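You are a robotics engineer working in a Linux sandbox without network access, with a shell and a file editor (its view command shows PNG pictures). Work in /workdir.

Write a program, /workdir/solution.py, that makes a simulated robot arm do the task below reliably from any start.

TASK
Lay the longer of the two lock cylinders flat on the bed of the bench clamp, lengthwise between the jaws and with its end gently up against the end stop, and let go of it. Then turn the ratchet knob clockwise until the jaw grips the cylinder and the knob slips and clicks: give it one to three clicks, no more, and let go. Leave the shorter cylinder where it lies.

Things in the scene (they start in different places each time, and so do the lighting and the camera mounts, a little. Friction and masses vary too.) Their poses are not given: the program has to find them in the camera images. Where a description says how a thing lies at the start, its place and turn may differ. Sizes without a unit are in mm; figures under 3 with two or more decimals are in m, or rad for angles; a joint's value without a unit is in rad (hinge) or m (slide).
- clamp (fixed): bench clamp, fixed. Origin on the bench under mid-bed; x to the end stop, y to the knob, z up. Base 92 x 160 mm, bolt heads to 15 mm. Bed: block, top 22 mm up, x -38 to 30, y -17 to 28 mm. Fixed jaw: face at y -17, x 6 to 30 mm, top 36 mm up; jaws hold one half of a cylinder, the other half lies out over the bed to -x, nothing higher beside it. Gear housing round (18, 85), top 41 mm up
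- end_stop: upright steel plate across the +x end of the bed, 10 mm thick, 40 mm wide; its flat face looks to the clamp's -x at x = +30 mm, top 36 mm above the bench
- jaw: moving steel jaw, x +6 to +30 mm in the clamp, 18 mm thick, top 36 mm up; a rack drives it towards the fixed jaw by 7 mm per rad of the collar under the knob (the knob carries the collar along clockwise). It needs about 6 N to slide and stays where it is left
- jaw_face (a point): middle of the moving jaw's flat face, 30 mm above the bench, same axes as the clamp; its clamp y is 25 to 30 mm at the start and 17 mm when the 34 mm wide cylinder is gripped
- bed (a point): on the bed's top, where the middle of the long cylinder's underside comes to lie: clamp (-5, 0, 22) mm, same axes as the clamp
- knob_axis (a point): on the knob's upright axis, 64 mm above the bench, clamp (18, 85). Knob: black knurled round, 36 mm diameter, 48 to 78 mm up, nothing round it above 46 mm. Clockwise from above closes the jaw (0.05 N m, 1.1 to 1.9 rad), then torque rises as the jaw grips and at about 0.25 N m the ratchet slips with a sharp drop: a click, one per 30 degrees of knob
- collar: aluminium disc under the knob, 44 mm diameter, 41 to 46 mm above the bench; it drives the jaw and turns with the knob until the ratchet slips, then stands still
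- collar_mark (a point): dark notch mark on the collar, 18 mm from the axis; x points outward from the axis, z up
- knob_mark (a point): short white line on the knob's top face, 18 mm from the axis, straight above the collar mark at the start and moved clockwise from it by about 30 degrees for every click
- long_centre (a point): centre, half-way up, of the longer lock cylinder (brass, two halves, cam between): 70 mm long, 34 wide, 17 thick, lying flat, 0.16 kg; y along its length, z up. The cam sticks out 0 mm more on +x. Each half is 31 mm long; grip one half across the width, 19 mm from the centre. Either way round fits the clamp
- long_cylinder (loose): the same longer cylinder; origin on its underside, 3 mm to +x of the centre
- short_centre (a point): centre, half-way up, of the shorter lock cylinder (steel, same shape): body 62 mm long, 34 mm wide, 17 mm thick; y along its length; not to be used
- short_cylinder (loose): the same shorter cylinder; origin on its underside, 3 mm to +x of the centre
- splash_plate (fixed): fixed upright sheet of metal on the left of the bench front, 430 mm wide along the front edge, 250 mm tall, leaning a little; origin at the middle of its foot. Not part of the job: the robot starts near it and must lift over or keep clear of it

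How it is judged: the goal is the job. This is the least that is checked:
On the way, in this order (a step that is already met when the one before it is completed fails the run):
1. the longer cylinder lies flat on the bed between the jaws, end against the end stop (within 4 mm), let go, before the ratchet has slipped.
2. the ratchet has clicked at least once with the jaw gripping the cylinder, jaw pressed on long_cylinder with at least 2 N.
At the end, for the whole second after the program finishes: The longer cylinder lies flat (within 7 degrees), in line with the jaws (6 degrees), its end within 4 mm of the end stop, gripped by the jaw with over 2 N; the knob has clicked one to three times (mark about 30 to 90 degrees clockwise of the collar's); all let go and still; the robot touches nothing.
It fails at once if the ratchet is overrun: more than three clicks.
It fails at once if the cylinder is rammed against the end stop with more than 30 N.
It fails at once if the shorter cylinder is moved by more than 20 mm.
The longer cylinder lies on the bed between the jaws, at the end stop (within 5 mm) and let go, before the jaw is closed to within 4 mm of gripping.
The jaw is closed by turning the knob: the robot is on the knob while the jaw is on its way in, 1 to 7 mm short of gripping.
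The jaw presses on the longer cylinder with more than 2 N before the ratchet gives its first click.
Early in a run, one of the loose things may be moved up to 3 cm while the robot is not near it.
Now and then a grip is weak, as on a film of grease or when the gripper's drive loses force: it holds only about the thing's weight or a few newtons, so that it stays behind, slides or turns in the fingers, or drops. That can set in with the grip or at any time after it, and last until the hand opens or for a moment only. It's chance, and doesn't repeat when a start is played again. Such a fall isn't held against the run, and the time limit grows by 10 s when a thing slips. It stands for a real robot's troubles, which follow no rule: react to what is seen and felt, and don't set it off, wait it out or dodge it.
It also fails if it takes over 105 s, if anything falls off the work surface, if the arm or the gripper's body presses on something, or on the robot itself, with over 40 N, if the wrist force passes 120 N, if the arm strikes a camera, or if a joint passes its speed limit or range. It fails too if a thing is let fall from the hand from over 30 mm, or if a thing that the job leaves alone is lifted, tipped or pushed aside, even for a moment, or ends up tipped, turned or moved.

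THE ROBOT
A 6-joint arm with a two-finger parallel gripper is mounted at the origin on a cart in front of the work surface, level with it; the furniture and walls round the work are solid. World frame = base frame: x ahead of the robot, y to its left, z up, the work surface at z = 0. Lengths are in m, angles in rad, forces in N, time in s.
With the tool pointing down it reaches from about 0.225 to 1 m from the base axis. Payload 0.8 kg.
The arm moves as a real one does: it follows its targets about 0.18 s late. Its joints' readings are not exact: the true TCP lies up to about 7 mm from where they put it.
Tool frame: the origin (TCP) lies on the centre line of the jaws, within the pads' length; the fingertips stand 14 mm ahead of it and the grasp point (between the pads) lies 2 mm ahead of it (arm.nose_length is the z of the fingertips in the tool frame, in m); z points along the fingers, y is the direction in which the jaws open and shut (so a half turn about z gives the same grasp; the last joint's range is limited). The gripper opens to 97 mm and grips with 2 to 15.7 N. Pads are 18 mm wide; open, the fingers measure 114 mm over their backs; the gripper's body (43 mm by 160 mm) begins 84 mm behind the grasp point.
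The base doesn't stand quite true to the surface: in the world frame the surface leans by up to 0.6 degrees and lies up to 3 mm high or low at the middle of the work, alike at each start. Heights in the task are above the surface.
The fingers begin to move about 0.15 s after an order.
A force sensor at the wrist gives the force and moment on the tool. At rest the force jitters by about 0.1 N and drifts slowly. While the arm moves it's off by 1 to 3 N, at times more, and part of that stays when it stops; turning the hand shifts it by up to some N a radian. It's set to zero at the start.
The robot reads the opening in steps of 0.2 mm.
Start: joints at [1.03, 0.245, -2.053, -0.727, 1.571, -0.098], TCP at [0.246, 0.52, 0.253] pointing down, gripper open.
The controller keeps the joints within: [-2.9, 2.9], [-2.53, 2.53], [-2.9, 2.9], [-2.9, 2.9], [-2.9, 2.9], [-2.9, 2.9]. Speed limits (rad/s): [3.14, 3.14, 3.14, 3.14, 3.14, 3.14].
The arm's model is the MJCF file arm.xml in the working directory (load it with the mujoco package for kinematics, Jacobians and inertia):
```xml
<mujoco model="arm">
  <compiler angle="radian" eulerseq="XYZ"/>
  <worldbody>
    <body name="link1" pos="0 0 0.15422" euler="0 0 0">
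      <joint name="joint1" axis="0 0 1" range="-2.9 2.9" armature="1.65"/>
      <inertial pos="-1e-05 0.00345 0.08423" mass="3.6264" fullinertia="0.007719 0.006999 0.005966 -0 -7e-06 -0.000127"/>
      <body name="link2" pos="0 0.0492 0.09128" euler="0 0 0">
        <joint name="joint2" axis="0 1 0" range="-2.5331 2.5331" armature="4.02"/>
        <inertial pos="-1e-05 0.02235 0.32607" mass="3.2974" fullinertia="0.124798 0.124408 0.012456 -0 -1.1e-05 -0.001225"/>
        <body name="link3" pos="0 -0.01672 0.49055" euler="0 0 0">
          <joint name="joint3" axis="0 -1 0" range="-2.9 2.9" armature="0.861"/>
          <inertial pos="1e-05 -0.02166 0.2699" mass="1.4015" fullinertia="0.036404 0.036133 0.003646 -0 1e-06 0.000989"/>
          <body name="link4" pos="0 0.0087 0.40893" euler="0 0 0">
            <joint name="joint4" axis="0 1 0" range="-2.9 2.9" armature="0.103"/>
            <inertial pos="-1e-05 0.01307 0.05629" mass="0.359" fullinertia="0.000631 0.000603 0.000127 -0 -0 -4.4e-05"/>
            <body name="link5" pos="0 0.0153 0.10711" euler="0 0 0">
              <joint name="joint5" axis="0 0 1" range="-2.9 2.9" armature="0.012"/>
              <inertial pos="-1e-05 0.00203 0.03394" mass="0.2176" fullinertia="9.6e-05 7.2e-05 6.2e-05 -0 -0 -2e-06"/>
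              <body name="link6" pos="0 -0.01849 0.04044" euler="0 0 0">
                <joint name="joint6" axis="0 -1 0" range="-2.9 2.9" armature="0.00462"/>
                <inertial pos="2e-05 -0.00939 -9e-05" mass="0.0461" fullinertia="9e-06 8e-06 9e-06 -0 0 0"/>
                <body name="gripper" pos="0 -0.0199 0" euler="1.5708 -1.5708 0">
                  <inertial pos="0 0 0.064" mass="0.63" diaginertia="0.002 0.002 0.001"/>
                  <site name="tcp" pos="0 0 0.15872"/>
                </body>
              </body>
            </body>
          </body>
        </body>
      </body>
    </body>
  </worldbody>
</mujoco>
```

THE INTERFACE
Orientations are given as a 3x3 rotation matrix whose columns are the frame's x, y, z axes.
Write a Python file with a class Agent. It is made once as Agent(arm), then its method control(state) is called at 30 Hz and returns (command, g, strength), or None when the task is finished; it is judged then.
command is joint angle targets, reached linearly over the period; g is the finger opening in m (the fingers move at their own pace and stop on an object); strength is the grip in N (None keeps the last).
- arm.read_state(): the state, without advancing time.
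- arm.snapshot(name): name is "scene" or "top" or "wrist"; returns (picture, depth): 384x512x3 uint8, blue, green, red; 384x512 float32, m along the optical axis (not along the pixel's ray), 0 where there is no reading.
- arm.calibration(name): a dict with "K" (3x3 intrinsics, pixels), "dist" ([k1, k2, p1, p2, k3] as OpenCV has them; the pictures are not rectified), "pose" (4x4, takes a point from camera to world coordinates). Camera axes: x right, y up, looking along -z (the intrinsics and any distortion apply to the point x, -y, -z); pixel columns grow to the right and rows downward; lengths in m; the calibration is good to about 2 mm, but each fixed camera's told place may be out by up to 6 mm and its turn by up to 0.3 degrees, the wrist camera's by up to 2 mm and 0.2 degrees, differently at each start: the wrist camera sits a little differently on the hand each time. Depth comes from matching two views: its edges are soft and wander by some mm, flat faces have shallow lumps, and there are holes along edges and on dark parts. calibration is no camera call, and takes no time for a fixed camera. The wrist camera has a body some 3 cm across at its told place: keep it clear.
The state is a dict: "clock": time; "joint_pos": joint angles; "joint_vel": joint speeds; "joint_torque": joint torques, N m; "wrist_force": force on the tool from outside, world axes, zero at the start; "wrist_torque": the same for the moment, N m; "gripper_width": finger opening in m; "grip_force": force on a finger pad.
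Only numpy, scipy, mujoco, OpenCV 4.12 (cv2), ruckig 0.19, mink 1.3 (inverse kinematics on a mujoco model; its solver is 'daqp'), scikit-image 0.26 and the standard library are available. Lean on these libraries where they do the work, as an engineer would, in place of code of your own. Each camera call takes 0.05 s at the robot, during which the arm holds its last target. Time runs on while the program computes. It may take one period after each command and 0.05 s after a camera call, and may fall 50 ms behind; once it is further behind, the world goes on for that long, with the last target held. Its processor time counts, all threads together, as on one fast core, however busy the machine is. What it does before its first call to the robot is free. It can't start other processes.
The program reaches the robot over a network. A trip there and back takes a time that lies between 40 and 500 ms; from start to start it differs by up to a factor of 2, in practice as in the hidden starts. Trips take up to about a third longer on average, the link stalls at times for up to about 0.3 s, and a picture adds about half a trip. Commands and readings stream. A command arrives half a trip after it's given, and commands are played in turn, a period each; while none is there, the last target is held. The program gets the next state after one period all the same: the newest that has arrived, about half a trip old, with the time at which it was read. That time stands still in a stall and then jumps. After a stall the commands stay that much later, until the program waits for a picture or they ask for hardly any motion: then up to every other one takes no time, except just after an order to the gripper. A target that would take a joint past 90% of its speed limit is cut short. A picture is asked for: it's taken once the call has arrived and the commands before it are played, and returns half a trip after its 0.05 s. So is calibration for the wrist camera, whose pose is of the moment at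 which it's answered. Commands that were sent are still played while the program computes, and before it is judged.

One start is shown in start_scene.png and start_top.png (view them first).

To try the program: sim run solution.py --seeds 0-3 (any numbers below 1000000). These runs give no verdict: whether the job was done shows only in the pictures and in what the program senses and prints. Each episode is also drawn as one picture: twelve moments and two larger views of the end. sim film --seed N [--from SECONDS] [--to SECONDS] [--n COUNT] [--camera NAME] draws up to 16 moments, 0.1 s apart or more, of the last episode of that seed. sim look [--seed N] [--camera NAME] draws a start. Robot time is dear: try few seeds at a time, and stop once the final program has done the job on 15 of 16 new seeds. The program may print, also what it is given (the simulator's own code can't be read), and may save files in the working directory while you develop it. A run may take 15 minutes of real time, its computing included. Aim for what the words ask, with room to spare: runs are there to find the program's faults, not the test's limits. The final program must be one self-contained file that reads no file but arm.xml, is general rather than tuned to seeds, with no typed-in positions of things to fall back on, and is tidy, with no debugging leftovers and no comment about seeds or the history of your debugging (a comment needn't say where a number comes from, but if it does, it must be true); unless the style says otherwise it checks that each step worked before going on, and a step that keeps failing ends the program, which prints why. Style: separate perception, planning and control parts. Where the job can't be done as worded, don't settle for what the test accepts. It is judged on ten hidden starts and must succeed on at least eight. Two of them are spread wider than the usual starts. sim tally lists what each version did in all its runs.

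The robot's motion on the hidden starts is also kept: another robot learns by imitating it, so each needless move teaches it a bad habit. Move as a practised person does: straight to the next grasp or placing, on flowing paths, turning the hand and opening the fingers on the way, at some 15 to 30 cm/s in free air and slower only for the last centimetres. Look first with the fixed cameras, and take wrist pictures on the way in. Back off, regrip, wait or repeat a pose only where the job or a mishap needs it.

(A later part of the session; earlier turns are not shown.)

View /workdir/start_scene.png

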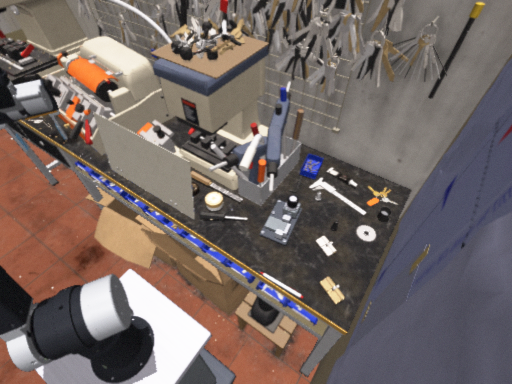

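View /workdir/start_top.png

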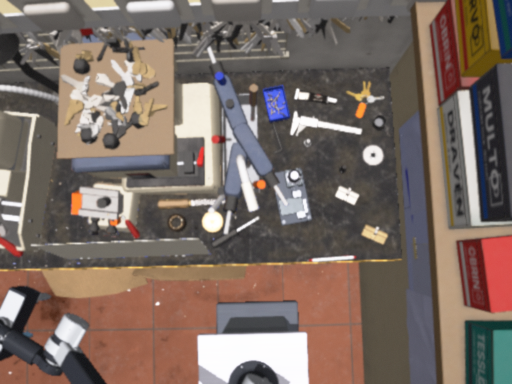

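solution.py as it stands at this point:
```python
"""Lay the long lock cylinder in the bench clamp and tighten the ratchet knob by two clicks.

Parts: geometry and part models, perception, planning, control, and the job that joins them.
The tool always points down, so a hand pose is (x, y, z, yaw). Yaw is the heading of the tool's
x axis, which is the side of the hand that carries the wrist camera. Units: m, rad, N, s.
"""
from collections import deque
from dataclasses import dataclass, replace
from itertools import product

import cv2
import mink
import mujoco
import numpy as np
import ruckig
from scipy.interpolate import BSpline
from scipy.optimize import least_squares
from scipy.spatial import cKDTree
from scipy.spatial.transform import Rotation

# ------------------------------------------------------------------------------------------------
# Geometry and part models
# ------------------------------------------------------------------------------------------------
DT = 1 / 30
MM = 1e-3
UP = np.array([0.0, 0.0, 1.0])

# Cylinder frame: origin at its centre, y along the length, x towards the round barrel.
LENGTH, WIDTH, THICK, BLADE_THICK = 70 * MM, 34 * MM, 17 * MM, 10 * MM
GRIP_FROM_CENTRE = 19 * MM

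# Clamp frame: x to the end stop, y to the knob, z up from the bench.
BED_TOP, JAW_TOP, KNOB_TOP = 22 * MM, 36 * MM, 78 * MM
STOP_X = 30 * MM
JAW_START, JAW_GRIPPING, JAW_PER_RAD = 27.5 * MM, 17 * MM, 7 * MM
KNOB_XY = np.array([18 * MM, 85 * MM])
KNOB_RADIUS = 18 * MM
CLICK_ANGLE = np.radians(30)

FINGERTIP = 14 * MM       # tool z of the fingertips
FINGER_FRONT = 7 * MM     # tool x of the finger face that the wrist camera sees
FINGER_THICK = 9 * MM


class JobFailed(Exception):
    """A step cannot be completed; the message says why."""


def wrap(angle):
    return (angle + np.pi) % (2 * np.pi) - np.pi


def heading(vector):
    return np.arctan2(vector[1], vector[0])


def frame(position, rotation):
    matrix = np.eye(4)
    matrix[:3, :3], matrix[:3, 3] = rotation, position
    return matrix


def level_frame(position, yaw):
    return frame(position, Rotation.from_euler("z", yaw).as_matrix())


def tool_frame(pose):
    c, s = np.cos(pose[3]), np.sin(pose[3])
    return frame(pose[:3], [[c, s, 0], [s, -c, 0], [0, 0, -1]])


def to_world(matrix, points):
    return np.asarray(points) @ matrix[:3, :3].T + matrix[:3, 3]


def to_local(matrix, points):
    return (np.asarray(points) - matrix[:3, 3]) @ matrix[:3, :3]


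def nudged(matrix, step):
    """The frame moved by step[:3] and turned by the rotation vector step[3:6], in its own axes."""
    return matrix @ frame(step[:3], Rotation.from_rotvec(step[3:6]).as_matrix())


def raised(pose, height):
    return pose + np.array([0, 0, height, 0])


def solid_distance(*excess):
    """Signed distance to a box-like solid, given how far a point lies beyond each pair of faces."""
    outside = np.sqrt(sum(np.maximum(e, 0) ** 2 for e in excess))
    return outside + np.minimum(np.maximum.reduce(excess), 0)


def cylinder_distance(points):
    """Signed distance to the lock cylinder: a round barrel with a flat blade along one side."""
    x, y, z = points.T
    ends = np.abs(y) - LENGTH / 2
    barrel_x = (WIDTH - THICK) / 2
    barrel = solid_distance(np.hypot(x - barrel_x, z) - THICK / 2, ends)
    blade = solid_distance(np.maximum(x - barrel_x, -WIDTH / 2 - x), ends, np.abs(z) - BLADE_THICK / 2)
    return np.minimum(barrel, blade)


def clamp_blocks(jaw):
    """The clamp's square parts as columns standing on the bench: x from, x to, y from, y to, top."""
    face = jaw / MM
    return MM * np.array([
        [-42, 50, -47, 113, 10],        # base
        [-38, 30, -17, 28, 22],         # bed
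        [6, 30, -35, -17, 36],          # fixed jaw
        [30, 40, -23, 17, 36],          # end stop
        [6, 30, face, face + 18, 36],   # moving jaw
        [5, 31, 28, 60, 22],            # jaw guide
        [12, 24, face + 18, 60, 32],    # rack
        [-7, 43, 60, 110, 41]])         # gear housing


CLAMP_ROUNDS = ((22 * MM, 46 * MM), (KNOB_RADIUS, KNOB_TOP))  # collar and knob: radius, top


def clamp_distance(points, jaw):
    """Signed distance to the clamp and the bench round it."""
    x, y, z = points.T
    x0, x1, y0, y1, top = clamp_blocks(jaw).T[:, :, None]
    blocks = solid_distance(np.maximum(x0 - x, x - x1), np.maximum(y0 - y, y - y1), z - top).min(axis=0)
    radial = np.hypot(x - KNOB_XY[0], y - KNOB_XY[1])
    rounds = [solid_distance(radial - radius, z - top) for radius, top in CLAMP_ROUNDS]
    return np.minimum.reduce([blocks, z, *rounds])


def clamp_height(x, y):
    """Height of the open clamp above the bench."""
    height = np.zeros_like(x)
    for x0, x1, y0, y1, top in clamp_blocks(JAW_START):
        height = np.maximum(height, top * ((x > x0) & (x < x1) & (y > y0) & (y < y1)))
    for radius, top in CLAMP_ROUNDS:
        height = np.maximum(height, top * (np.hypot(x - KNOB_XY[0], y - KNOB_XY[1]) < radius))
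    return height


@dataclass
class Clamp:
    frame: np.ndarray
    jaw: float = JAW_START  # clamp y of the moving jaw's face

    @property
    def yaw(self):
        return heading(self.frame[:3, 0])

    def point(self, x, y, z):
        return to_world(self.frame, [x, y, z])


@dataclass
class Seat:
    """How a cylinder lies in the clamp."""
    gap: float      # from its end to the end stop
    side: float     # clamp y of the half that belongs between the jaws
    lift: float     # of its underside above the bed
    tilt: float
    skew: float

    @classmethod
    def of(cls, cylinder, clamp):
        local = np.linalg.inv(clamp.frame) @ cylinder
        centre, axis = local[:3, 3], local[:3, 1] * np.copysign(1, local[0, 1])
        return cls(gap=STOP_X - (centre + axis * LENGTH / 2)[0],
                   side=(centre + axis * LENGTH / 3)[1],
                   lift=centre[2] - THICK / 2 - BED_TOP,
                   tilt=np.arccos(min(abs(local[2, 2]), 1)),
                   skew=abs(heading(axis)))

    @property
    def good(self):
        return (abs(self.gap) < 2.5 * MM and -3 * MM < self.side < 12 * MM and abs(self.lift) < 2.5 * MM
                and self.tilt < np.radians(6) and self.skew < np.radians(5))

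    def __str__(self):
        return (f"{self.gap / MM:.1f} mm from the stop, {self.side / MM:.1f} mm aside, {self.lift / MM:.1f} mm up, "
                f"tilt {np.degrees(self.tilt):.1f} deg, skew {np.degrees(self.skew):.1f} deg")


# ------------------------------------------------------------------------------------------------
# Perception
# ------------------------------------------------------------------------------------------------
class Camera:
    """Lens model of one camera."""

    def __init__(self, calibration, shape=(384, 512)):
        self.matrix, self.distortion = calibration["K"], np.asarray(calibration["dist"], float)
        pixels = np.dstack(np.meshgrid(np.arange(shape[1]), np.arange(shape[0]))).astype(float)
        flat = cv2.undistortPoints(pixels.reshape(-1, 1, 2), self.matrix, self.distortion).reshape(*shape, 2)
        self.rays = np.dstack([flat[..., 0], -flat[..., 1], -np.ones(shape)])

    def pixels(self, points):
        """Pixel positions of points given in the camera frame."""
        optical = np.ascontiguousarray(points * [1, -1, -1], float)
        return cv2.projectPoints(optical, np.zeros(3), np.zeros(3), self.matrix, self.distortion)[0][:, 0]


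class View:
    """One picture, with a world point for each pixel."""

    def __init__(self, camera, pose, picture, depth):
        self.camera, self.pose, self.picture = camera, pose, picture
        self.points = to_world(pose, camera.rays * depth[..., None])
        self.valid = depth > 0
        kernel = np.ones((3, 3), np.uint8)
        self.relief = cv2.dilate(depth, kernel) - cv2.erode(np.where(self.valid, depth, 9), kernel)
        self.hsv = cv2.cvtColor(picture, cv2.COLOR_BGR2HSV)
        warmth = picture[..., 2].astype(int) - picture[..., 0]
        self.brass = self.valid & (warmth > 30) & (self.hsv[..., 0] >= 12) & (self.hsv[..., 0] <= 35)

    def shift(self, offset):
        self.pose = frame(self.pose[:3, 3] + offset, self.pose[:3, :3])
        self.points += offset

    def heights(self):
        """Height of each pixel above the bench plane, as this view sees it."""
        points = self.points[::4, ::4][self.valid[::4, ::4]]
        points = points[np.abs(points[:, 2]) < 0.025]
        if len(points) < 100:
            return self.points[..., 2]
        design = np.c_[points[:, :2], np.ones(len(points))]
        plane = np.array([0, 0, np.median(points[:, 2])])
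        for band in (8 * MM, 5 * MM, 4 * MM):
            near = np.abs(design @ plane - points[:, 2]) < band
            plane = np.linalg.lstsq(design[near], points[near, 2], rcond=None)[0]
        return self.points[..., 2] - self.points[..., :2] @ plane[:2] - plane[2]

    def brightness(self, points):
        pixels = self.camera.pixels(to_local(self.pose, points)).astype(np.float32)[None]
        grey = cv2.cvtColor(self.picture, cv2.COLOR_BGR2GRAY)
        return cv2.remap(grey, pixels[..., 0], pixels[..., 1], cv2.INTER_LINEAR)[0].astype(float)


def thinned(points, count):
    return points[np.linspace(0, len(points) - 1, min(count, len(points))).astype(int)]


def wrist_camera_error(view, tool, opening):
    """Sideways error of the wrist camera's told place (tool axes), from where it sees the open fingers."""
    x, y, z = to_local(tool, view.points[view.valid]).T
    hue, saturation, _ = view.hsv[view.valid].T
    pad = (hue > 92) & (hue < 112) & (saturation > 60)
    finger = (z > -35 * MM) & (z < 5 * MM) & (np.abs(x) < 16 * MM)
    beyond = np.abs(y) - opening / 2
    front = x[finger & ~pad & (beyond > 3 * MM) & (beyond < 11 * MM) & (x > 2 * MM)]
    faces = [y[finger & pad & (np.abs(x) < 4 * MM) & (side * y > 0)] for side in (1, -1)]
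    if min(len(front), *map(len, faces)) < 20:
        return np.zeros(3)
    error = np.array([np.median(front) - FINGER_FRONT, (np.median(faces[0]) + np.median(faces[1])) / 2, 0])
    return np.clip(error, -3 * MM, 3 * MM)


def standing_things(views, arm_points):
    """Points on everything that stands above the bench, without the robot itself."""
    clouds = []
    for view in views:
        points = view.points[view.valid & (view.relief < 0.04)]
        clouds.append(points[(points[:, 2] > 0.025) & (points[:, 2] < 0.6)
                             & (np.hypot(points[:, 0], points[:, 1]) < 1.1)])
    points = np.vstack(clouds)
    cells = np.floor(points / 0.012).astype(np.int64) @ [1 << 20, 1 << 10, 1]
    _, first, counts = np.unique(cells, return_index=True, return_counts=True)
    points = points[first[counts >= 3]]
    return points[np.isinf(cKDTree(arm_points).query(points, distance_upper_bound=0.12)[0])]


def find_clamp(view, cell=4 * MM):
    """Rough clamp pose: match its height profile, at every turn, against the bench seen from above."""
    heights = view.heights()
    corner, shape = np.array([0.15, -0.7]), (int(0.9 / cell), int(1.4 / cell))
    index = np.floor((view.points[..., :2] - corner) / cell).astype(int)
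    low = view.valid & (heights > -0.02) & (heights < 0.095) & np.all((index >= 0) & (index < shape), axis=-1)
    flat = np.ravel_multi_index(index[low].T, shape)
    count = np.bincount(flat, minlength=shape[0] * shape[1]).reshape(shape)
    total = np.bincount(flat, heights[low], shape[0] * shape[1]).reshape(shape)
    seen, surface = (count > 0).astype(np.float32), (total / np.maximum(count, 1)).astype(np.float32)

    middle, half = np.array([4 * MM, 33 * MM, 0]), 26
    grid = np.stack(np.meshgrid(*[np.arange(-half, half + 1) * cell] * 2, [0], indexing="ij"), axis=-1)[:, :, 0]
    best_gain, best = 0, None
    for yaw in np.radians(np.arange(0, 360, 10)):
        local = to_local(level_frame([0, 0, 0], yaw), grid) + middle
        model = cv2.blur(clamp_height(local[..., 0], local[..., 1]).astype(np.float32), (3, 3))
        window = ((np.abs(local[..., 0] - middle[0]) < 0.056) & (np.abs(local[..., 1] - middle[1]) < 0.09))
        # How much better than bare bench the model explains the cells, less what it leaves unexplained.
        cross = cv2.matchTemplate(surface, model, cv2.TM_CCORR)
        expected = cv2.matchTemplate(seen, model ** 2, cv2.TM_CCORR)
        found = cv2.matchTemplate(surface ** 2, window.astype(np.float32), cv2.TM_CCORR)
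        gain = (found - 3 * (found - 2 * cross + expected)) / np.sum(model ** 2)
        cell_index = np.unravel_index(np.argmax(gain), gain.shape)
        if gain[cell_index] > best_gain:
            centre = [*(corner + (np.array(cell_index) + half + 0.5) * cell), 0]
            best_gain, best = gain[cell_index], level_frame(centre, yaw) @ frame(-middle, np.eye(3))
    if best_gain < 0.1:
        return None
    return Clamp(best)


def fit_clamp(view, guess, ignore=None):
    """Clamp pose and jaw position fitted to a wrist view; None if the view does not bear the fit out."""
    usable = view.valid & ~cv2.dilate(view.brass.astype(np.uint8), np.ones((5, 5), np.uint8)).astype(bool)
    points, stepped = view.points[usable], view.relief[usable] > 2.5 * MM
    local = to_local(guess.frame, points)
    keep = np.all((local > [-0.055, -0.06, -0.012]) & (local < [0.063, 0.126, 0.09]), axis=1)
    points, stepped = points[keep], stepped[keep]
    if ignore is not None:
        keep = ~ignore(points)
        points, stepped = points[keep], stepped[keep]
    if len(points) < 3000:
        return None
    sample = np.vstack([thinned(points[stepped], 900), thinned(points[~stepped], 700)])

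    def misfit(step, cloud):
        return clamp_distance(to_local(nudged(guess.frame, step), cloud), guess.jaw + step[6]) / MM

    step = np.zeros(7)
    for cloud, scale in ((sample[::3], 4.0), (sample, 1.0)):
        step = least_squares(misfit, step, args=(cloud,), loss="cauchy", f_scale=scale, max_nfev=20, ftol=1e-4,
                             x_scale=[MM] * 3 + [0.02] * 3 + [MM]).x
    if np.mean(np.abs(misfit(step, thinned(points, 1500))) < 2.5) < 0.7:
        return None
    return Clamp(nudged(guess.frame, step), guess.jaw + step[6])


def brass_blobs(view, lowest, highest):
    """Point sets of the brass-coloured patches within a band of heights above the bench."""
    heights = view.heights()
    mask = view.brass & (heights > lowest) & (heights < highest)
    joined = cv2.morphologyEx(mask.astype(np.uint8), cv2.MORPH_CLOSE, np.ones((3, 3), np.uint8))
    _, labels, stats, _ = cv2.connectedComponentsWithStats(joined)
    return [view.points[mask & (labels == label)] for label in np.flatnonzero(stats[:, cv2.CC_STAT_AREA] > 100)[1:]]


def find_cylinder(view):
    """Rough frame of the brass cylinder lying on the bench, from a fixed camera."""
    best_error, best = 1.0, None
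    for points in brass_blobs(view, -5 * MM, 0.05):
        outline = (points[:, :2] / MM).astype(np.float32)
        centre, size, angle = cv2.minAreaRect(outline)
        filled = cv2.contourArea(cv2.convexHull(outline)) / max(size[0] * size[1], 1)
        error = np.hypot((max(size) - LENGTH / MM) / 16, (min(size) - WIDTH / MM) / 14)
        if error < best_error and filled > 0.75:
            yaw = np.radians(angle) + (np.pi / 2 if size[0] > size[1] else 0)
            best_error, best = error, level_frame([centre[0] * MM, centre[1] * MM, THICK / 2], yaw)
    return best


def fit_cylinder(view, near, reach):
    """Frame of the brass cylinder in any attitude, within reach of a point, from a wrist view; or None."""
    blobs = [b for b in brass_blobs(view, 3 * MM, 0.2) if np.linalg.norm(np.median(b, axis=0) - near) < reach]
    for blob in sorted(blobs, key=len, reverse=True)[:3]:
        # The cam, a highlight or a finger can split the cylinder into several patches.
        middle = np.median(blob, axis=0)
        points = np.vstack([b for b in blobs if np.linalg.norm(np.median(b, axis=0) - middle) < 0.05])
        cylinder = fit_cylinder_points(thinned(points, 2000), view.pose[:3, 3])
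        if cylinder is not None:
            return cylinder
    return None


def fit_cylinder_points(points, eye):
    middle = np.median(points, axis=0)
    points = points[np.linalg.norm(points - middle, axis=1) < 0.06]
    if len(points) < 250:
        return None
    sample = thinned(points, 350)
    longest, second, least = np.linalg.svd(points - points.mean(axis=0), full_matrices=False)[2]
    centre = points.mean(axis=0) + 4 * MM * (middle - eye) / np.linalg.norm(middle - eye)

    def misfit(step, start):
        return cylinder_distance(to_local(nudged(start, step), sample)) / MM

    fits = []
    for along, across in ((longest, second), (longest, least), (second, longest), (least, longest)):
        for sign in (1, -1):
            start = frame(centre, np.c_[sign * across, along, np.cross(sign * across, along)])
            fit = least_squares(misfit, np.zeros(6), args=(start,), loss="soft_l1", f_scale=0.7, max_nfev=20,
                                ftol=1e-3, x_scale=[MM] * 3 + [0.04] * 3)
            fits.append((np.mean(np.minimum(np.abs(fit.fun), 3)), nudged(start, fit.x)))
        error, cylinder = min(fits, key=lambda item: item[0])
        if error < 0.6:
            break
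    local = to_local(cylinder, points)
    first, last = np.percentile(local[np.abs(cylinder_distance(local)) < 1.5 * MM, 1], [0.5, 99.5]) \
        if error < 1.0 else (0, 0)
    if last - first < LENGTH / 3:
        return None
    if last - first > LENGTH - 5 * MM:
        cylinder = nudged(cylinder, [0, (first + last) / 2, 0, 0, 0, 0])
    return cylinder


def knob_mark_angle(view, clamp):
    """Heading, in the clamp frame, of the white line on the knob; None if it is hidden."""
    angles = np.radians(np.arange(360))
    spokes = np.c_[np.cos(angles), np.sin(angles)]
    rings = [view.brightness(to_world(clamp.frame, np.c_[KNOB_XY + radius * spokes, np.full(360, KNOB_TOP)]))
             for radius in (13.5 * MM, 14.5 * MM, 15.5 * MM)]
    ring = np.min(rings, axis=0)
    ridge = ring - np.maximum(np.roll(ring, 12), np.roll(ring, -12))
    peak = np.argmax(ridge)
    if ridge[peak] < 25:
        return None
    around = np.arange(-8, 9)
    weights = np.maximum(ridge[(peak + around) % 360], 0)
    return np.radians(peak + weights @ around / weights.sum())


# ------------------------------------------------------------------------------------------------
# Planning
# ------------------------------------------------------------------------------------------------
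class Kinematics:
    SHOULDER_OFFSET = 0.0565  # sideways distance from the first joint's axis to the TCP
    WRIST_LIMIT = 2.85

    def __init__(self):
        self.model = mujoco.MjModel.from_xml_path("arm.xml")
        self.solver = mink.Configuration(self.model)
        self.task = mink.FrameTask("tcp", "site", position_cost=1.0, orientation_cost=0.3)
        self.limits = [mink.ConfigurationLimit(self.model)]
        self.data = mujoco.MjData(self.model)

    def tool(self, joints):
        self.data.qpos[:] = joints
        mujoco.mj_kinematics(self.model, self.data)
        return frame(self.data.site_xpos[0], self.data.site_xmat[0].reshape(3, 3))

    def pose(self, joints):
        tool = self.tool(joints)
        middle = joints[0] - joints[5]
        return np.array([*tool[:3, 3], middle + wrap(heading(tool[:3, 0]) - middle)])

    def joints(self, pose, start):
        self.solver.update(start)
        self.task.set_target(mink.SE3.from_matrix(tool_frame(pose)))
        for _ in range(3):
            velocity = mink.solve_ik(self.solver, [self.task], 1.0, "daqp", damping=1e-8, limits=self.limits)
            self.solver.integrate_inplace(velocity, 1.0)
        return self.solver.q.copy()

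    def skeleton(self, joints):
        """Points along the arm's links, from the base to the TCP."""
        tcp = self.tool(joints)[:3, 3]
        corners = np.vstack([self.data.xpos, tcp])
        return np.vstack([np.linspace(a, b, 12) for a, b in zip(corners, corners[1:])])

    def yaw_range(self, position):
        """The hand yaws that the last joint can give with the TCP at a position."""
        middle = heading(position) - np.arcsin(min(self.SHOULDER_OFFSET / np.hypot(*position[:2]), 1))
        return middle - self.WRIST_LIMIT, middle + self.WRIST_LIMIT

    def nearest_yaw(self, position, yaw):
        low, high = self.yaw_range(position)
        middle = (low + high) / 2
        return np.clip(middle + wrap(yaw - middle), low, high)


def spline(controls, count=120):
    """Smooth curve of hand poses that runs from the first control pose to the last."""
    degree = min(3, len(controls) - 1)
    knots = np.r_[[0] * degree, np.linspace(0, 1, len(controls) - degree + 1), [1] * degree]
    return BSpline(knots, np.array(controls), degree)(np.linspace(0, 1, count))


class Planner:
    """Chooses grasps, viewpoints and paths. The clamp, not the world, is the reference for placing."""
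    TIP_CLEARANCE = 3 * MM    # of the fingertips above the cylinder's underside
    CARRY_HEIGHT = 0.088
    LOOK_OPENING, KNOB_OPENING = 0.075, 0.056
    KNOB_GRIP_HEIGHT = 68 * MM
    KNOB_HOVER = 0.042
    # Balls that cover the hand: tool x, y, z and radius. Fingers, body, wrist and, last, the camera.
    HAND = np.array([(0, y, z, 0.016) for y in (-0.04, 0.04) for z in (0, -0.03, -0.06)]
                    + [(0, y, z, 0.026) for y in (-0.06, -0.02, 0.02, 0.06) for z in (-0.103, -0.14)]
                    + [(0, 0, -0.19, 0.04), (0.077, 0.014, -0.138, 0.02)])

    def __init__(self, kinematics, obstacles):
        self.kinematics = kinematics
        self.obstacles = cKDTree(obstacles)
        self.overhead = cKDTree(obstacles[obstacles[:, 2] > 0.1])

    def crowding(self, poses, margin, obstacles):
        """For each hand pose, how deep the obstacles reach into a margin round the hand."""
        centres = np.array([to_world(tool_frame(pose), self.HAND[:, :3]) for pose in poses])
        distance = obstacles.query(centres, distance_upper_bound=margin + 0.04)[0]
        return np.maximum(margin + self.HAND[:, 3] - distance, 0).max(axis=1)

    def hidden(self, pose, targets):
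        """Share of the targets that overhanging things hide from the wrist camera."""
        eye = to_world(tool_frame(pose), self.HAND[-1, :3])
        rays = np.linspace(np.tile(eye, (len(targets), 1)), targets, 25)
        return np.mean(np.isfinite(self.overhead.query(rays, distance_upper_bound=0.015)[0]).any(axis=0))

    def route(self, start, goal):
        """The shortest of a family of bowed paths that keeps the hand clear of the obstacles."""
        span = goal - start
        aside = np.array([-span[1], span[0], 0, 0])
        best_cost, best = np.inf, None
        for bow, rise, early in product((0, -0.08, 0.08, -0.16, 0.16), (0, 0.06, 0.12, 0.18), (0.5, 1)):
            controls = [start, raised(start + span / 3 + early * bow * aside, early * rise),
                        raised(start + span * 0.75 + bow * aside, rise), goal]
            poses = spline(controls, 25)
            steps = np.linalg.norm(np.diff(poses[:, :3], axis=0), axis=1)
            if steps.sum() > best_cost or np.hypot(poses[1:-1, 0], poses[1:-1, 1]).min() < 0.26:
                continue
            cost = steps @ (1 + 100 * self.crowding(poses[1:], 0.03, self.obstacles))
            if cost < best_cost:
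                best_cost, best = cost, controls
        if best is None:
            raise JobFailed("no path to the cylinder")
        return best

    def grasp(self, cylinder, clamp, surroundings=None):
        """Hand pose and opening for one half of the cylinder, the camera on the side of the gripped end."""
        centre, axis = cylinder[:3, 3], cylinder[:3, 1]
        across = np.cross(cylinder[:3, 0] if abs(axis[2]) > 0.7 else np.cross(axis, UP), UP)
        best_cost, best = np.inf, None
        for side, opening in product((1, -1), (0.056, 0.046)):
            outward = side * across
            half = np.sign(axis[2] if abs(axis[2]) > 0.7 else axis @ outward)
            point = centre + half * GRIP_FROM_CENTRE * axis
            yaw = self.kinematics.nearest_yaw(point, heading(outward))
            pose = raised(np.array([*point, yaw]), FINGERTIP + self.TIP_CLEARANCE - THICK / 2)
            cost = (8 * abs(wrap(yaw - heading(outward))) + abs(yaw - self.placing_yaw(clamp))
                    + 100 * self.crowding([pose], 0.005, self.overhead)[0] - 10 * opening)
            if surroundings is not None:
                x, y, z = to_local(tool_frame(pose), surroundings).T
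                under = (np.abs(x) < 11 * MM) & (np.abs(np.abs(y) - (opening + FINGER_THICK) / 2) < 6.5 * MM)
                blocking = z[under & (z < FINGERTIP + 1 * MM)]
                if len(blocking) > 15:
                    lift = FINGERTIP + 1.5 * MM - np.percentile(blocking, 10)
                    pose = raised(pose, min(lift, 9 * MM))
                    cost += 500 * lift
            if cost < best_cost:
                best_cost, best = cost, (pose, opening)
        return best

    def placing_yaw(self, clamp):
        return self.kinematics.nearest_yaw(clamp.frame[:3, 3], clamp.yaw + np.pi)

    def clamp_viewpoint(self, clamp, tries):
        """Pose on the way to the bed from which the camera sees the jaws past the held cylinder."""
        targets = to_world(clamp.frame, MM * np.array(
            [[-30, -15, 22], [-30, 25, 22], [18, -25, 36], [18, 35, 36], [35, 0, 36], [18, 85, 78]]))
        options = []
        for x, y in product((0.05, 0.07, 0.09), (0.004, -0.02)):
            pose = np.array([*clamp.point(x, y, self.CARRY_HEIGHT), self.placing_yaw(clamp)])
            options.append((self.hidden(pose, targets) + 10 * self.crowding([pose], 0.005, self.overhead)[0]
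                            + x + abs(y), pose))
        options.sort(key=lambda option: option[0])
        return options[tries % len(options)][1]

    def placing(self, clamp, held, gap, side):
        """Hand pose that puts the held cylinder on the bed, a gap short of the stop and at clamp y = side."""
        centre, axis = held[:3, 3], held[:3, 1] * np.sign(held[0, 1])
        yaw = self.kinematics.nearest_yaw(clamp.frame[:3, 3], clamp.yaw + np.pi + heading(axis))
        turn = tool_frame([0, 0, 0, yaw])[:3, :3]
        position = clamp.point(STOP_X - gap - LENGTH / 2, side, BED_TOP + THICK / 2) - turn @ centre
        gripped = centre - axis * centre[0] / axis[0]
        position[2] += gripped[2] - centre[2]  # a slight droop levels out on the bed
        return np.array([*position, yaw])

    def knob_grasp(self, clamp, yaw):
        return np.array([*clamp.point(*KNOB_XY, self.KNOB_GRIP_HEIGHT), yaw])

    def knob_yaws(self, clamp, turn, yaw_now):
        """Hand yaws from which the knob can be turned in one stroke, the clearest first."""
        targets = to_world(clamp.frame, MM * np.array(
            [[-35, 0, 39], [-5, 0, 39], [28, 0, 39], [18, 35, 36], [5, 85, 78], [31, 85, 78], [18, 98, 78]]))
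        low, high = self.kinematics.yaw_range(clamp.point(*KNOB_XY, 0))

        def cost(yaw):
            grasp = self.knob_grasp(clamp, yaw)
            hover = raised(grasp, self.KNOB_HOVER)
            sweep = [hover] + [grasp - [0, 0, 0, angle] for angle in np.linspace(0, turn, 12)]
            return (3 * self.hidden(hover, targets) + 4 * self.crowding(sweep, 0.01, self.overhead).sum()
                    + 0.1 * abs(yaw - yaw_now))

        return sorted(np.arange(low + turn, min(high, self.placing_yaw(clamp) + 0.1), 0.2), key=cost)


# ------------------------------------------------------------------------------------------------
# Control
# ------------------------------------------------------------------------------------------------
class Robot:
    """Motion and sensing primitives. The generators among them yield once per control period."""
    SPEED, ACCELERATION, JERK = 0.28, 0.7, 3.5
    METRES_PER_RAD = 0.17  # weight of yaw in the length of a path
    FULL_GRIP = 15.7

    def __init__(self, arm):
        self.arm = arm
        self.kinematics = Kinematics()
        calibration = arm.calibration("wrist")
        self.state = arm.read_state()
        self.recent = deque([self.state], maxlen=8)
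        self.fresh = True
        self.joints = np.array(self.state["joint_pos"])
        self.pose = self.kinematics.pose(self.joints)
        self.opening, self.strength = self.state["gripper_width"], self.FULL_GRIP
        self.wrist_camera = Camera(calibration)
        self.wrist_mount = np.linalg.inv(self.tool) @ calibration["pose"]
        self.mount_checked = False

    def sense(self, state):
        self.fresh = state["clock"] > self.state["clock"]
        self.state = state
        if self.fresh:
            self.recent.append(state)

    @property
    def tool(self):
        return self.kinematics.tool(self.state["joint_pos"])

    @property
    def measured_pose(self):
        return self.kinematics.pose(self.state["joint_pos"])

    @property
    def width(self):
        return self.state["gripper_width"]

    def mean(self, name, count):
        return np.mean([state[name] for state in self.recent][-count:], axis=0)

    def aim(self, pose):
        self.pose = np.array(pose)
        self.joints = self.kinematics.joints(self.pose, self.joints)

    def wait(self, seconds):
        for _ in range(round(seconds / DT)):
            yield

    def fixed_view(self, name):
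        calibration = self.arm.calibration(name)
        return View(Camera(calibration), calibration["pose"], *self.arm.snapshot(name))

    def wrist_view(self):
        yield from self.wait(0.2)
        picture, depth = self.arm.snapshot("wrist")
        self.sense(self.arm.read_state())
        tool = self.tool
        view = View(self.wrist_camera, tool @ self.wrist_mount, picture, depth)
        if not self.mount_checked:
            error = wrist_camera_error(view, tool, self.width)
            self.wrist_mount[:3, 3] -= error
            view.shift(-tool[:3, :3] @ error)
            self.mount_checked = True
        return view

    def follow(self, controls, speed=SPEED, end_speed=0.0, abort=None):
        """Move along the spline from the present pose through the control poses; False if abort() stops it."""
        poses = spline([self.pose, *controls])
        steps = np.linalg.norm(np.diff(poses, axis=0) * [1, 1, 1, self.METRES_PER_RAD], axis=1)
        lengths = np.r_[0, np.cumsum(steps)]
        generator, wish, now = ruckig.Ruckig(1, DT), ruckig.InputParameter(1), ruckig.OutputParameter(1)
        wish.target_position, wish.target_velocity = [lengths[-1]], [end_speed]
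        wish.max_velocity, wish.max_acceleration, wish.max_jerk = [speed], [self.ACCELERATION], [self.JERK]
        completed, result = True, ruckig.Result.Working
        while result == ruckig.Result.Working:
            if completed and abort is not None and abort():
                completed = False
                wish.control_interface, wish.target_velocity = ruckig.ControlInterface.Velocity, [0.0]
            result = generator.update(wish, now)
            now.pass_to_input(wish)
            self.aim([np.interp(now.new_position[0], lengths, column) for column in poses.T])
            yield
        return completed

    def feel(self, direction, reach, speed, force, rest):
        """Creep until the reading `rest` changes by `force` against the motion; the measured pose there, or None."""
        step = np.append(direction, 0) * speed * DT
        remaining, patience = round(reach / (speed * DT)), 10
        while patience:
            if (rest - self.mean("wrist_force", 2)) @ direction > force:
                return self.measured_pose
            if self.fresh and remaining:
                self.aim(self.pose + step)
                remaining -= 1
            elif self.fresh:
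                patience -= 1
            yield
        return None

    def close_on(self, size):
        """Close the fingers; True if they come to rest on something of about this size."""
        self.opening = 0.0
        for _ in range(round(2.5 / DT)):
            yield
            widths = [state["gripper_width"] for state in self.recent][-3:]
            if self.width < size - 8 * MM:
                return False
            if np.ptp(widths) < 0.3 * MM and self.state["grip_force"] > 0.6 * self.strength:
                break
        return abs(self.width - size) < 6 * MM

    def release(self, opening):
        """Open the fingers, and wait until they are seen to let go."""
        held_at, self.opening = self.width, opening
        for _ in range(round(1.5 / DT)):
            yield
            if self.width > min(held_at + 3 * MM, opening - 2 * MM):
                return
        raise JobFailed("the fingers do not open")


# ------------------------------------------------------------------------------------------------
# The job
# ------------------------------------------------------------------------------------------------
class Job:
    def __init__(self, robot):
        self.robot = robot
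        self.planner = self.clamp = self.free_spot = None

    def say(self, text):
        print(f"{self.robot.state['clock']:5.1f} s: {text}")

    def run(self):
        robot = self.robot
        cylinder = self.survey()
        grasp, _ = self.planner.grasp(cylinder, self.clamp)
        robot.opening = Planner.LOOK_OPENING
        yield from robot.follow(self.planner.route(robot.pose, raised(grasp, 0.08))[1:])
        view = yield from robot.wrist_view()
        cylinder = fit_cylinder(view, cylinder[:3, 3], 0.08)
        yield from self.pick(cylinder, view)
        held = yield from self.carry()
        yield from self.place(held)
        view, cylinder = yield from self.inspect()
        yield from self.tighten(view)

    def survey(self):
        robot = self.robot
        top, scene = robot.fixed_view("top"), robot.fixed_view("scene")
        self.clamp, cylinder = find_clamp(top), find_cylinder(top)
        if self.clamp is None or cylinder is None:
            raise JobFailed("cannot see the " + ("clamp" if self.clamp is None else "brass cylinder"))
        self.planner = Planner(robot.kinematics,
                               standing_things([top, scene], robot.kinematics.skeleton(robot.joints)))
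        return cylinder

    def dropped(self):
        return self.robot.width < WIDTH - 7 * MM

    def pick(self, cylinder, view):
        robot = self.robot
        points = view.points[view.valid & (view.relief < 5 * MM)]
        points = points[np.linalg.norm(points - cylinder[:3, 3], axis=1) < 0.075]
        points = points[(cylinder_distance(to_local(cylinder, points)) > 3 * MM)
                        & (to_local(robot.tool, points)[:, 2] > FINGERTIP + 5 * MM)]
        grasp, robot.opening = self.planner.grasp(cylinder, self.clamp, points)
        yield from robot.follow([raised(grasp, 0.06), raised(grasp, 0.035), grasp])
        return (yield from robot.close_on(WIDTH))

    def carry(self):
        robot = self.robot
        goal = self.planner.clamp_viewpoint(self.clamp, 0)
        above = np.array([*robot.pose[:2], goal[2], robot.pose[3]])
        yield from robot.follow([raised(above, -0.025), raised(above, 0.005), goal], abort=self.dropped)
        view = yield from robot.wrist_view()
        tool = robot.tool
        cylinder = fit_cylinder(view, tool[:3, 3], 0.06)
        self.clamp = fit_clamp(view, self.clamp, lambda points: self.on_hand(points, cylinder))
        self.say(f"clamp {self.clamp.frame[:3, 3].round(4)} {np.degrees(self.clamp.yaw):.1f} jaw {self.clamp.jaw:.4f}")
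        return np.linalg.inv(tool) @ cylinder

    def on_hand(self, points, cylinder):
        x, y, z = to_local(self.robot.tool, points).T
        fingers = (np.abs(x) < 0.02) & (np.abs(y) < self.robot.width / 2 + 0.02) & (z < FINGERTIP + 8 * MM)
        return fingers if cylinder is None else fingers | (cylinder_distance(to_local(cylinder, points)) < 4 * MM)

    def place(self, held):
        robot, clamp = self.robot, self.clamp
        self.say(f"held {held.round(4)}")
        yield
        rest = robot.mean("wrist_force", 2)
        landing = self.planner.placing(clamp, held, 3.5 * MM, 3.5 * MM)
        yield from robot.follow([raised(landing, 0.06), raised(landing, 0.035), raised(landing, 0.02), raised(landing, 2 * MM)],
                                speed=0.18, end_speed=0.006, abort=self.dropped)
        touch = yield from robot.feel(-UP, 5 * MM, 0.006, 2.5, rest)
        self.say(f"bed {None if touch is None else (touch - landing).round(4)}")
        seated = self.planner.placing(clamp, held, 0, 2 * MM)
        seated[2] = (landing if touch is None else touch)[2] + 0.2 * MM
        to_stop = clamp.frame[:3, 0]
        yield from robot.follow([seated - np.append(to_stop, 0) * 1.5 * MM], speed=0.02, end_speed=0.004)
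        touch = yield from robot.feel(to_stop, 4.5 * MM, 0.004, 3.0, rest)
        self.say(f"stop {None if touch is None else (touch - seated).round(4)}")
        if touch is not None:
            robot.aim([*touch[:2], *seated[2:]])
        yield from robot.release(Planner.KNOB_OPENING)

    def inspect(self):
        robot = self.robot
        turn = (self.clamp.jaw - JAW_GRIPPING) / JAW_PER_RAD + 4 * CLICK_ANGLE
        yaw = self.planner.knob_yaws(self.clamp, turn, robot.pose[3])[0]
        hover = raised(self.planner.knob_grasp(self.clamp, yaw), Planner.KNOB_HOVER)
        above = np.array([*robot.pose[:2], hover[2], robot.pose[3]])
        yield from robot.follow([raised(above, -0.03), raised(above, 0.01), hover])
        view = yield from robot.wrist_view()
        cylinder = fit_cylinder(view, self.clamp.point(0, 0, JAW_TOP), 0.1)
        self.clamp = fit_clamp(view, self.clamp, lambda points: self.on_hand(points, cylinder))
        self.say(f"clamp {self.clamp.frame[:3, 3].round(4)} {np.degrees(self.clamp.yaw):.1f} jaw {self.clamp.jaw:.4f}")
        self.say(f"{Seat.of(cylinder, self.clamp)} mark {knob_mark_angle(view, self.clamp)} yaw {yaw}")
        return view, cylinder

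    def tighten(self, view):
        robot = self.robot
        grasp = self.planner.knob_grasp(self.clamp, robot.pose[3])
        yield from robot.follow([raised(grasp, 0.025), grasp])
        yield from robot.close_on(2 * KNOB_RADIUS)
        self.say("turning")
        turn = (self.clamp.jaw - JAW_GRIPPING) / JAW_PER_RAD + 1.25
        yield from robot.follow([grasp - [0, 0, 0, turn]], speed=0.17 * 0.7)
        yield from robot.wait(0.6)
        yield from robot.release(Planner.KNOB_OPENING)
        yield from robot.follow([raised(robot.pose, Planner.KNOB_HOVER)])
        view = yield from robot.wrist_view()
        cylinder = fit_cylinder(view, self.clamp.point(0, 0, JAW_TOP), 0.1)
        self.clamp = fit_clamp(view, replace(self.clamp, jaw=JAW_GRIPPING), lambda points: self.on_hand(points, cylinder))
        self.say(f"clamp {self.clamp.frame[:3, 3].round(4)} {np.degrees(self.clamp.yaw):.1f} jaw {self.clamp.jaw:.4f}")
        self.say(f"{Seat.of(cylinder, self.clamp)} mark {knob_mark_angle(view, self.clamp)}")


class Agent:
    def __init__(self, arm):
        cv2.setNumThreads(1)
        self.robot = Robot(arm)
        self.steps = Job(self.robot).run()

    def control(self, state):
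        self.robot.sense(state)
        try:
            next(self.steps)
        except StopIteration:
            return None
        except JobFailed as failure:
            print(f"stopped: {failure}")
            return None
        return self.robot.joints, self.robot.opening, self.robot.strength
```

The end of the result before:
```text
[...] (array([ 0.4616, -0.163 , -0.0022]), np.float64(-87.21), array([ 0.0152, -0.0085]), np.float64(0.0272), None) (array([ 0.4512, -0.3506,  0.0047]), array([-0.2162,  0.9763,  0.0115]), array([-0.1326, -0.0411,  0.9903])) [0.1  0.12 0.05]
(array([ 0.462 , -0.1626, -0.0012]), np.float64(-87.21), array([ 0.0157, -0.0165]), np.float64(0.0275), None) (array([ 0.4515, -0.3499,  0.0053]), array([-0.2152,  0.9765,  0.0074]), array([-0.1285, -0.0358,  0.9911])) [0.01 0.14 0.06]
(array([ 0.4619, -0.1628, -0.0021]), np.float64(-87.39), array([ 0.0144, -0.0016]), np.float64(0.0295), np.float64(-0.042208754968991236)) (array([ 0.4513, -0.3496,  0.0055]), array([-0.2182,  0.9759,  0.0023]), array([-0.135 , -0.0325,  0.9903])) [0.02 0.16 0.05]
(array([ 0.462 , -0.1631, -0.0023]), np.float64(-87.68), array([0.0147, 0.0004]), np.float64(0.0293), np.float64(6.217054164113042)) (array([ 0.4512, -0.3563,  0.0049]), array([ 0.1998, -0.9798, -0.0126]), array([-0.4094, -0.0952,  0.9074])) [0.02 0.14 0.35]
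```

```bash
cd /workdir; python - <<'E'
s=open('solution.py').read()
s=s.replace("GRIP_FROM_CENTRE = 19 * MM\n","REST_HEIGHT = 7.3 * MM  # of the centre, when it lies on its barrel and the edge of its blade\nGRIP_FROM_CENTRE = 19 * MM\n")
s=s.replace("lift=centre[2] - THICK / 2 - BED_TOP","lift=centre[2] - REST_HEIGHT - BED_TOP")
s=s.replace("centre[1] * MM, THICK / 2]","centre[1] * MM, REST_HEIGHT]").replace("self.TIP_CLEARANCE - THICK / 2","self.TIP_CLEARANCE - REST_HEIGHT").replace("BED_TOP + THICK / 2","BED_TOP + REST_HEIGHT").replace("TIP_CLEARANCE = 3 * MM  ","TIP_CLEARANCE = 2.5 * MM")
s=s.replace("FINGER_THICK = 9 * MM\n","PAD_ROOT = -38.3 * MM     # tool z at which the blue pads begin\nFINGER_THICK = 9 * MM\n")
s=s.replace('''"""Sideways error of''','''"""Error of''')
s=s.replace('''    error = np.array([np.median(front) - FINGER_FRONT, (np.median(faces[0]) + np.median(faces[1])) / 2, 0])
''','''    root = np.percentile(z[pad & (np.abs(x) < 20 * MM) & (np.abs(beyond) < 8 * MM) & (np.abs(z) < 45 * MM)], 1)
    error = np.array([np.median(front) - FINGER_FRONT, np.mean([np.median(f) for f in faces]), root - PAD_ROOT])
''')
open('solution.py','w').write(s)
E
mkdir -p dev/logs; cat > dev/wrap.txt <<'E'

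import pickle as _p, traceback as _tb, time as _t
np.set_printoptions(suppress=True,precision=4,linewidth=200)
_A=Agent
class _Arm:
    def __init__(s,a): s.a=a; s.pics=[]
    def __getattr__(s,n): return getattr(s.a,n)
    def snapshot(s,n):
        r=s.a.snapshot(n); s.pics.append((n,r,s.a.read_state(),None if n=='wrist' else s.a.calibration(n))); return r
class Agent(_A):
    def __init__(s,arm):
        s.w=_Arm(arm); s.log=[]; super().__init__(s.w)
        s.id='%05d'%(abs(arm.calibration('top')['pose'][0,3])*1e7%1e5); print('log',s.id)
    def control(s,st):
        try: r=super().control(st)
        except Exception: print(_tb.format_exc()); r=None
        s.log.append((st,s.robot.pose.copy(),s.robot.opening,s.robot.measured_pose))
        if r is None: _p.dump(dict(log=s.log,pics=s.w.pics,mount=s.robot.wrist_mount,K=s.robot.wrist_camera.matrix,dist=s.robot.wrist_camera.distortion),open(f'/workdir/dev/logs/{s.id}.pkl','wb'))
        return r
E
cat > dev/go.sh <<'E'
cd /workdir; cat solution.py $2 dev/wrap.txt > dev/logged.py; sim run dev/logged.py --seeds $1
E
bash dev/go.sh 3-4
```

```text
seed 3: ran (23.23 s, 0.47 s of it while the program computed)
  peaks (forces smoothed over 0.04 s; joint_speed as a share of its limit): {'wrist_N': 53.35, 'joint_speed': 0.32}
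  printed:
    log 12724
      8.5 s: clamp [ 0.4626 -0.1627 -0.0029] -88.0 jaw 0.0296
      8.5 s: held [[-0.0017 -0.9999  0.01   -0.0169]
     [ 0.9902 -0.0003  0.14    0.0003]
     [-0.14    0.0101  0.9901  0.0088]
     [ 0.      0.      0.      1.    ]]
     10.5 s: bed [0.0002 0.0008 0.0004 0.0016]
     11.2 s: stop [ 0.0027  0.0038 -0.0003  0.0016]
     13.3 s: clamp [ 0.4624 -0.1657 -0.0026] -88.1 jaw 0.0296
     13.3 s: 4.6 mm from the stop, 3.6 mm aside, -0.1 mm up, tilt 9.1 deg, skew 0.6 deg mark 6.221701332143985 yaw 1.2322078274829102
     14.7 s: turning
     21.7 s: clamp [ 0.4622 -0.1597 -0.0027] -87.3 jaw 0.0164
     21.7 s: 3.3 mm from the stop, 0.5 mm aside, -0.3 mm up, tilt 8.9 deg, skew 0.1 deg mark 3.1049880868641497
seed 4: ran (22.52 s, 0.33 s of it while the program computed)
  peaks (forces smoothed over 0.04 s; joint_speed as a share of its limit): {'wrist_N': 38.12, 'joint_speed': 0.41}
  printed:
    log 18061
      8.1 s: clamp [ 0.4676 -0.1562 -0.0025] -103.7 jaw 0.0270
      8.1 s: held [[ 0.0017 -0.9999  0.013  -0.0164]
     [ 0.991   0.0034  0.1339  0.0006]
     [-0.134   0.0127  0.9909  0.0098]
     [ 0.      0.      0.      1.    ]]
     10.1 s: bed [ 0.0007  0.     -0.0002  0.0005]
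     11.3 s: stop [ 0.0039  0.0026 -0.0003  0.0037]
     13.3 s: clamp [ 0.4658 -0.1578 -0.0037] -103.7 jaw 0.0269
     13.3 s: 2.3 mm from the stop, 4.7 mm aside, -0.2 mm up, tilt 8.8 deg, skew 0.2 deg mark 5.861136768779326 yaw 1.240080473290365
     14.7 s: turning
     21.1 s: clamp [ 0.4657 -0.1517 -0.0028] -103.2 jaw 0.0205
     21.1 s: 1.8 mm from the stop, -0.1 mm aside, -0.4 mm up, tilt 8.5 deg, skew 0.7 deg mark 3.1684067085339276
seed 3 drawn, picture: /workdir/pics/film_11_3.png
seed 4 drawn, picture: /workdir/pics/film_11_4.png
2 run
```

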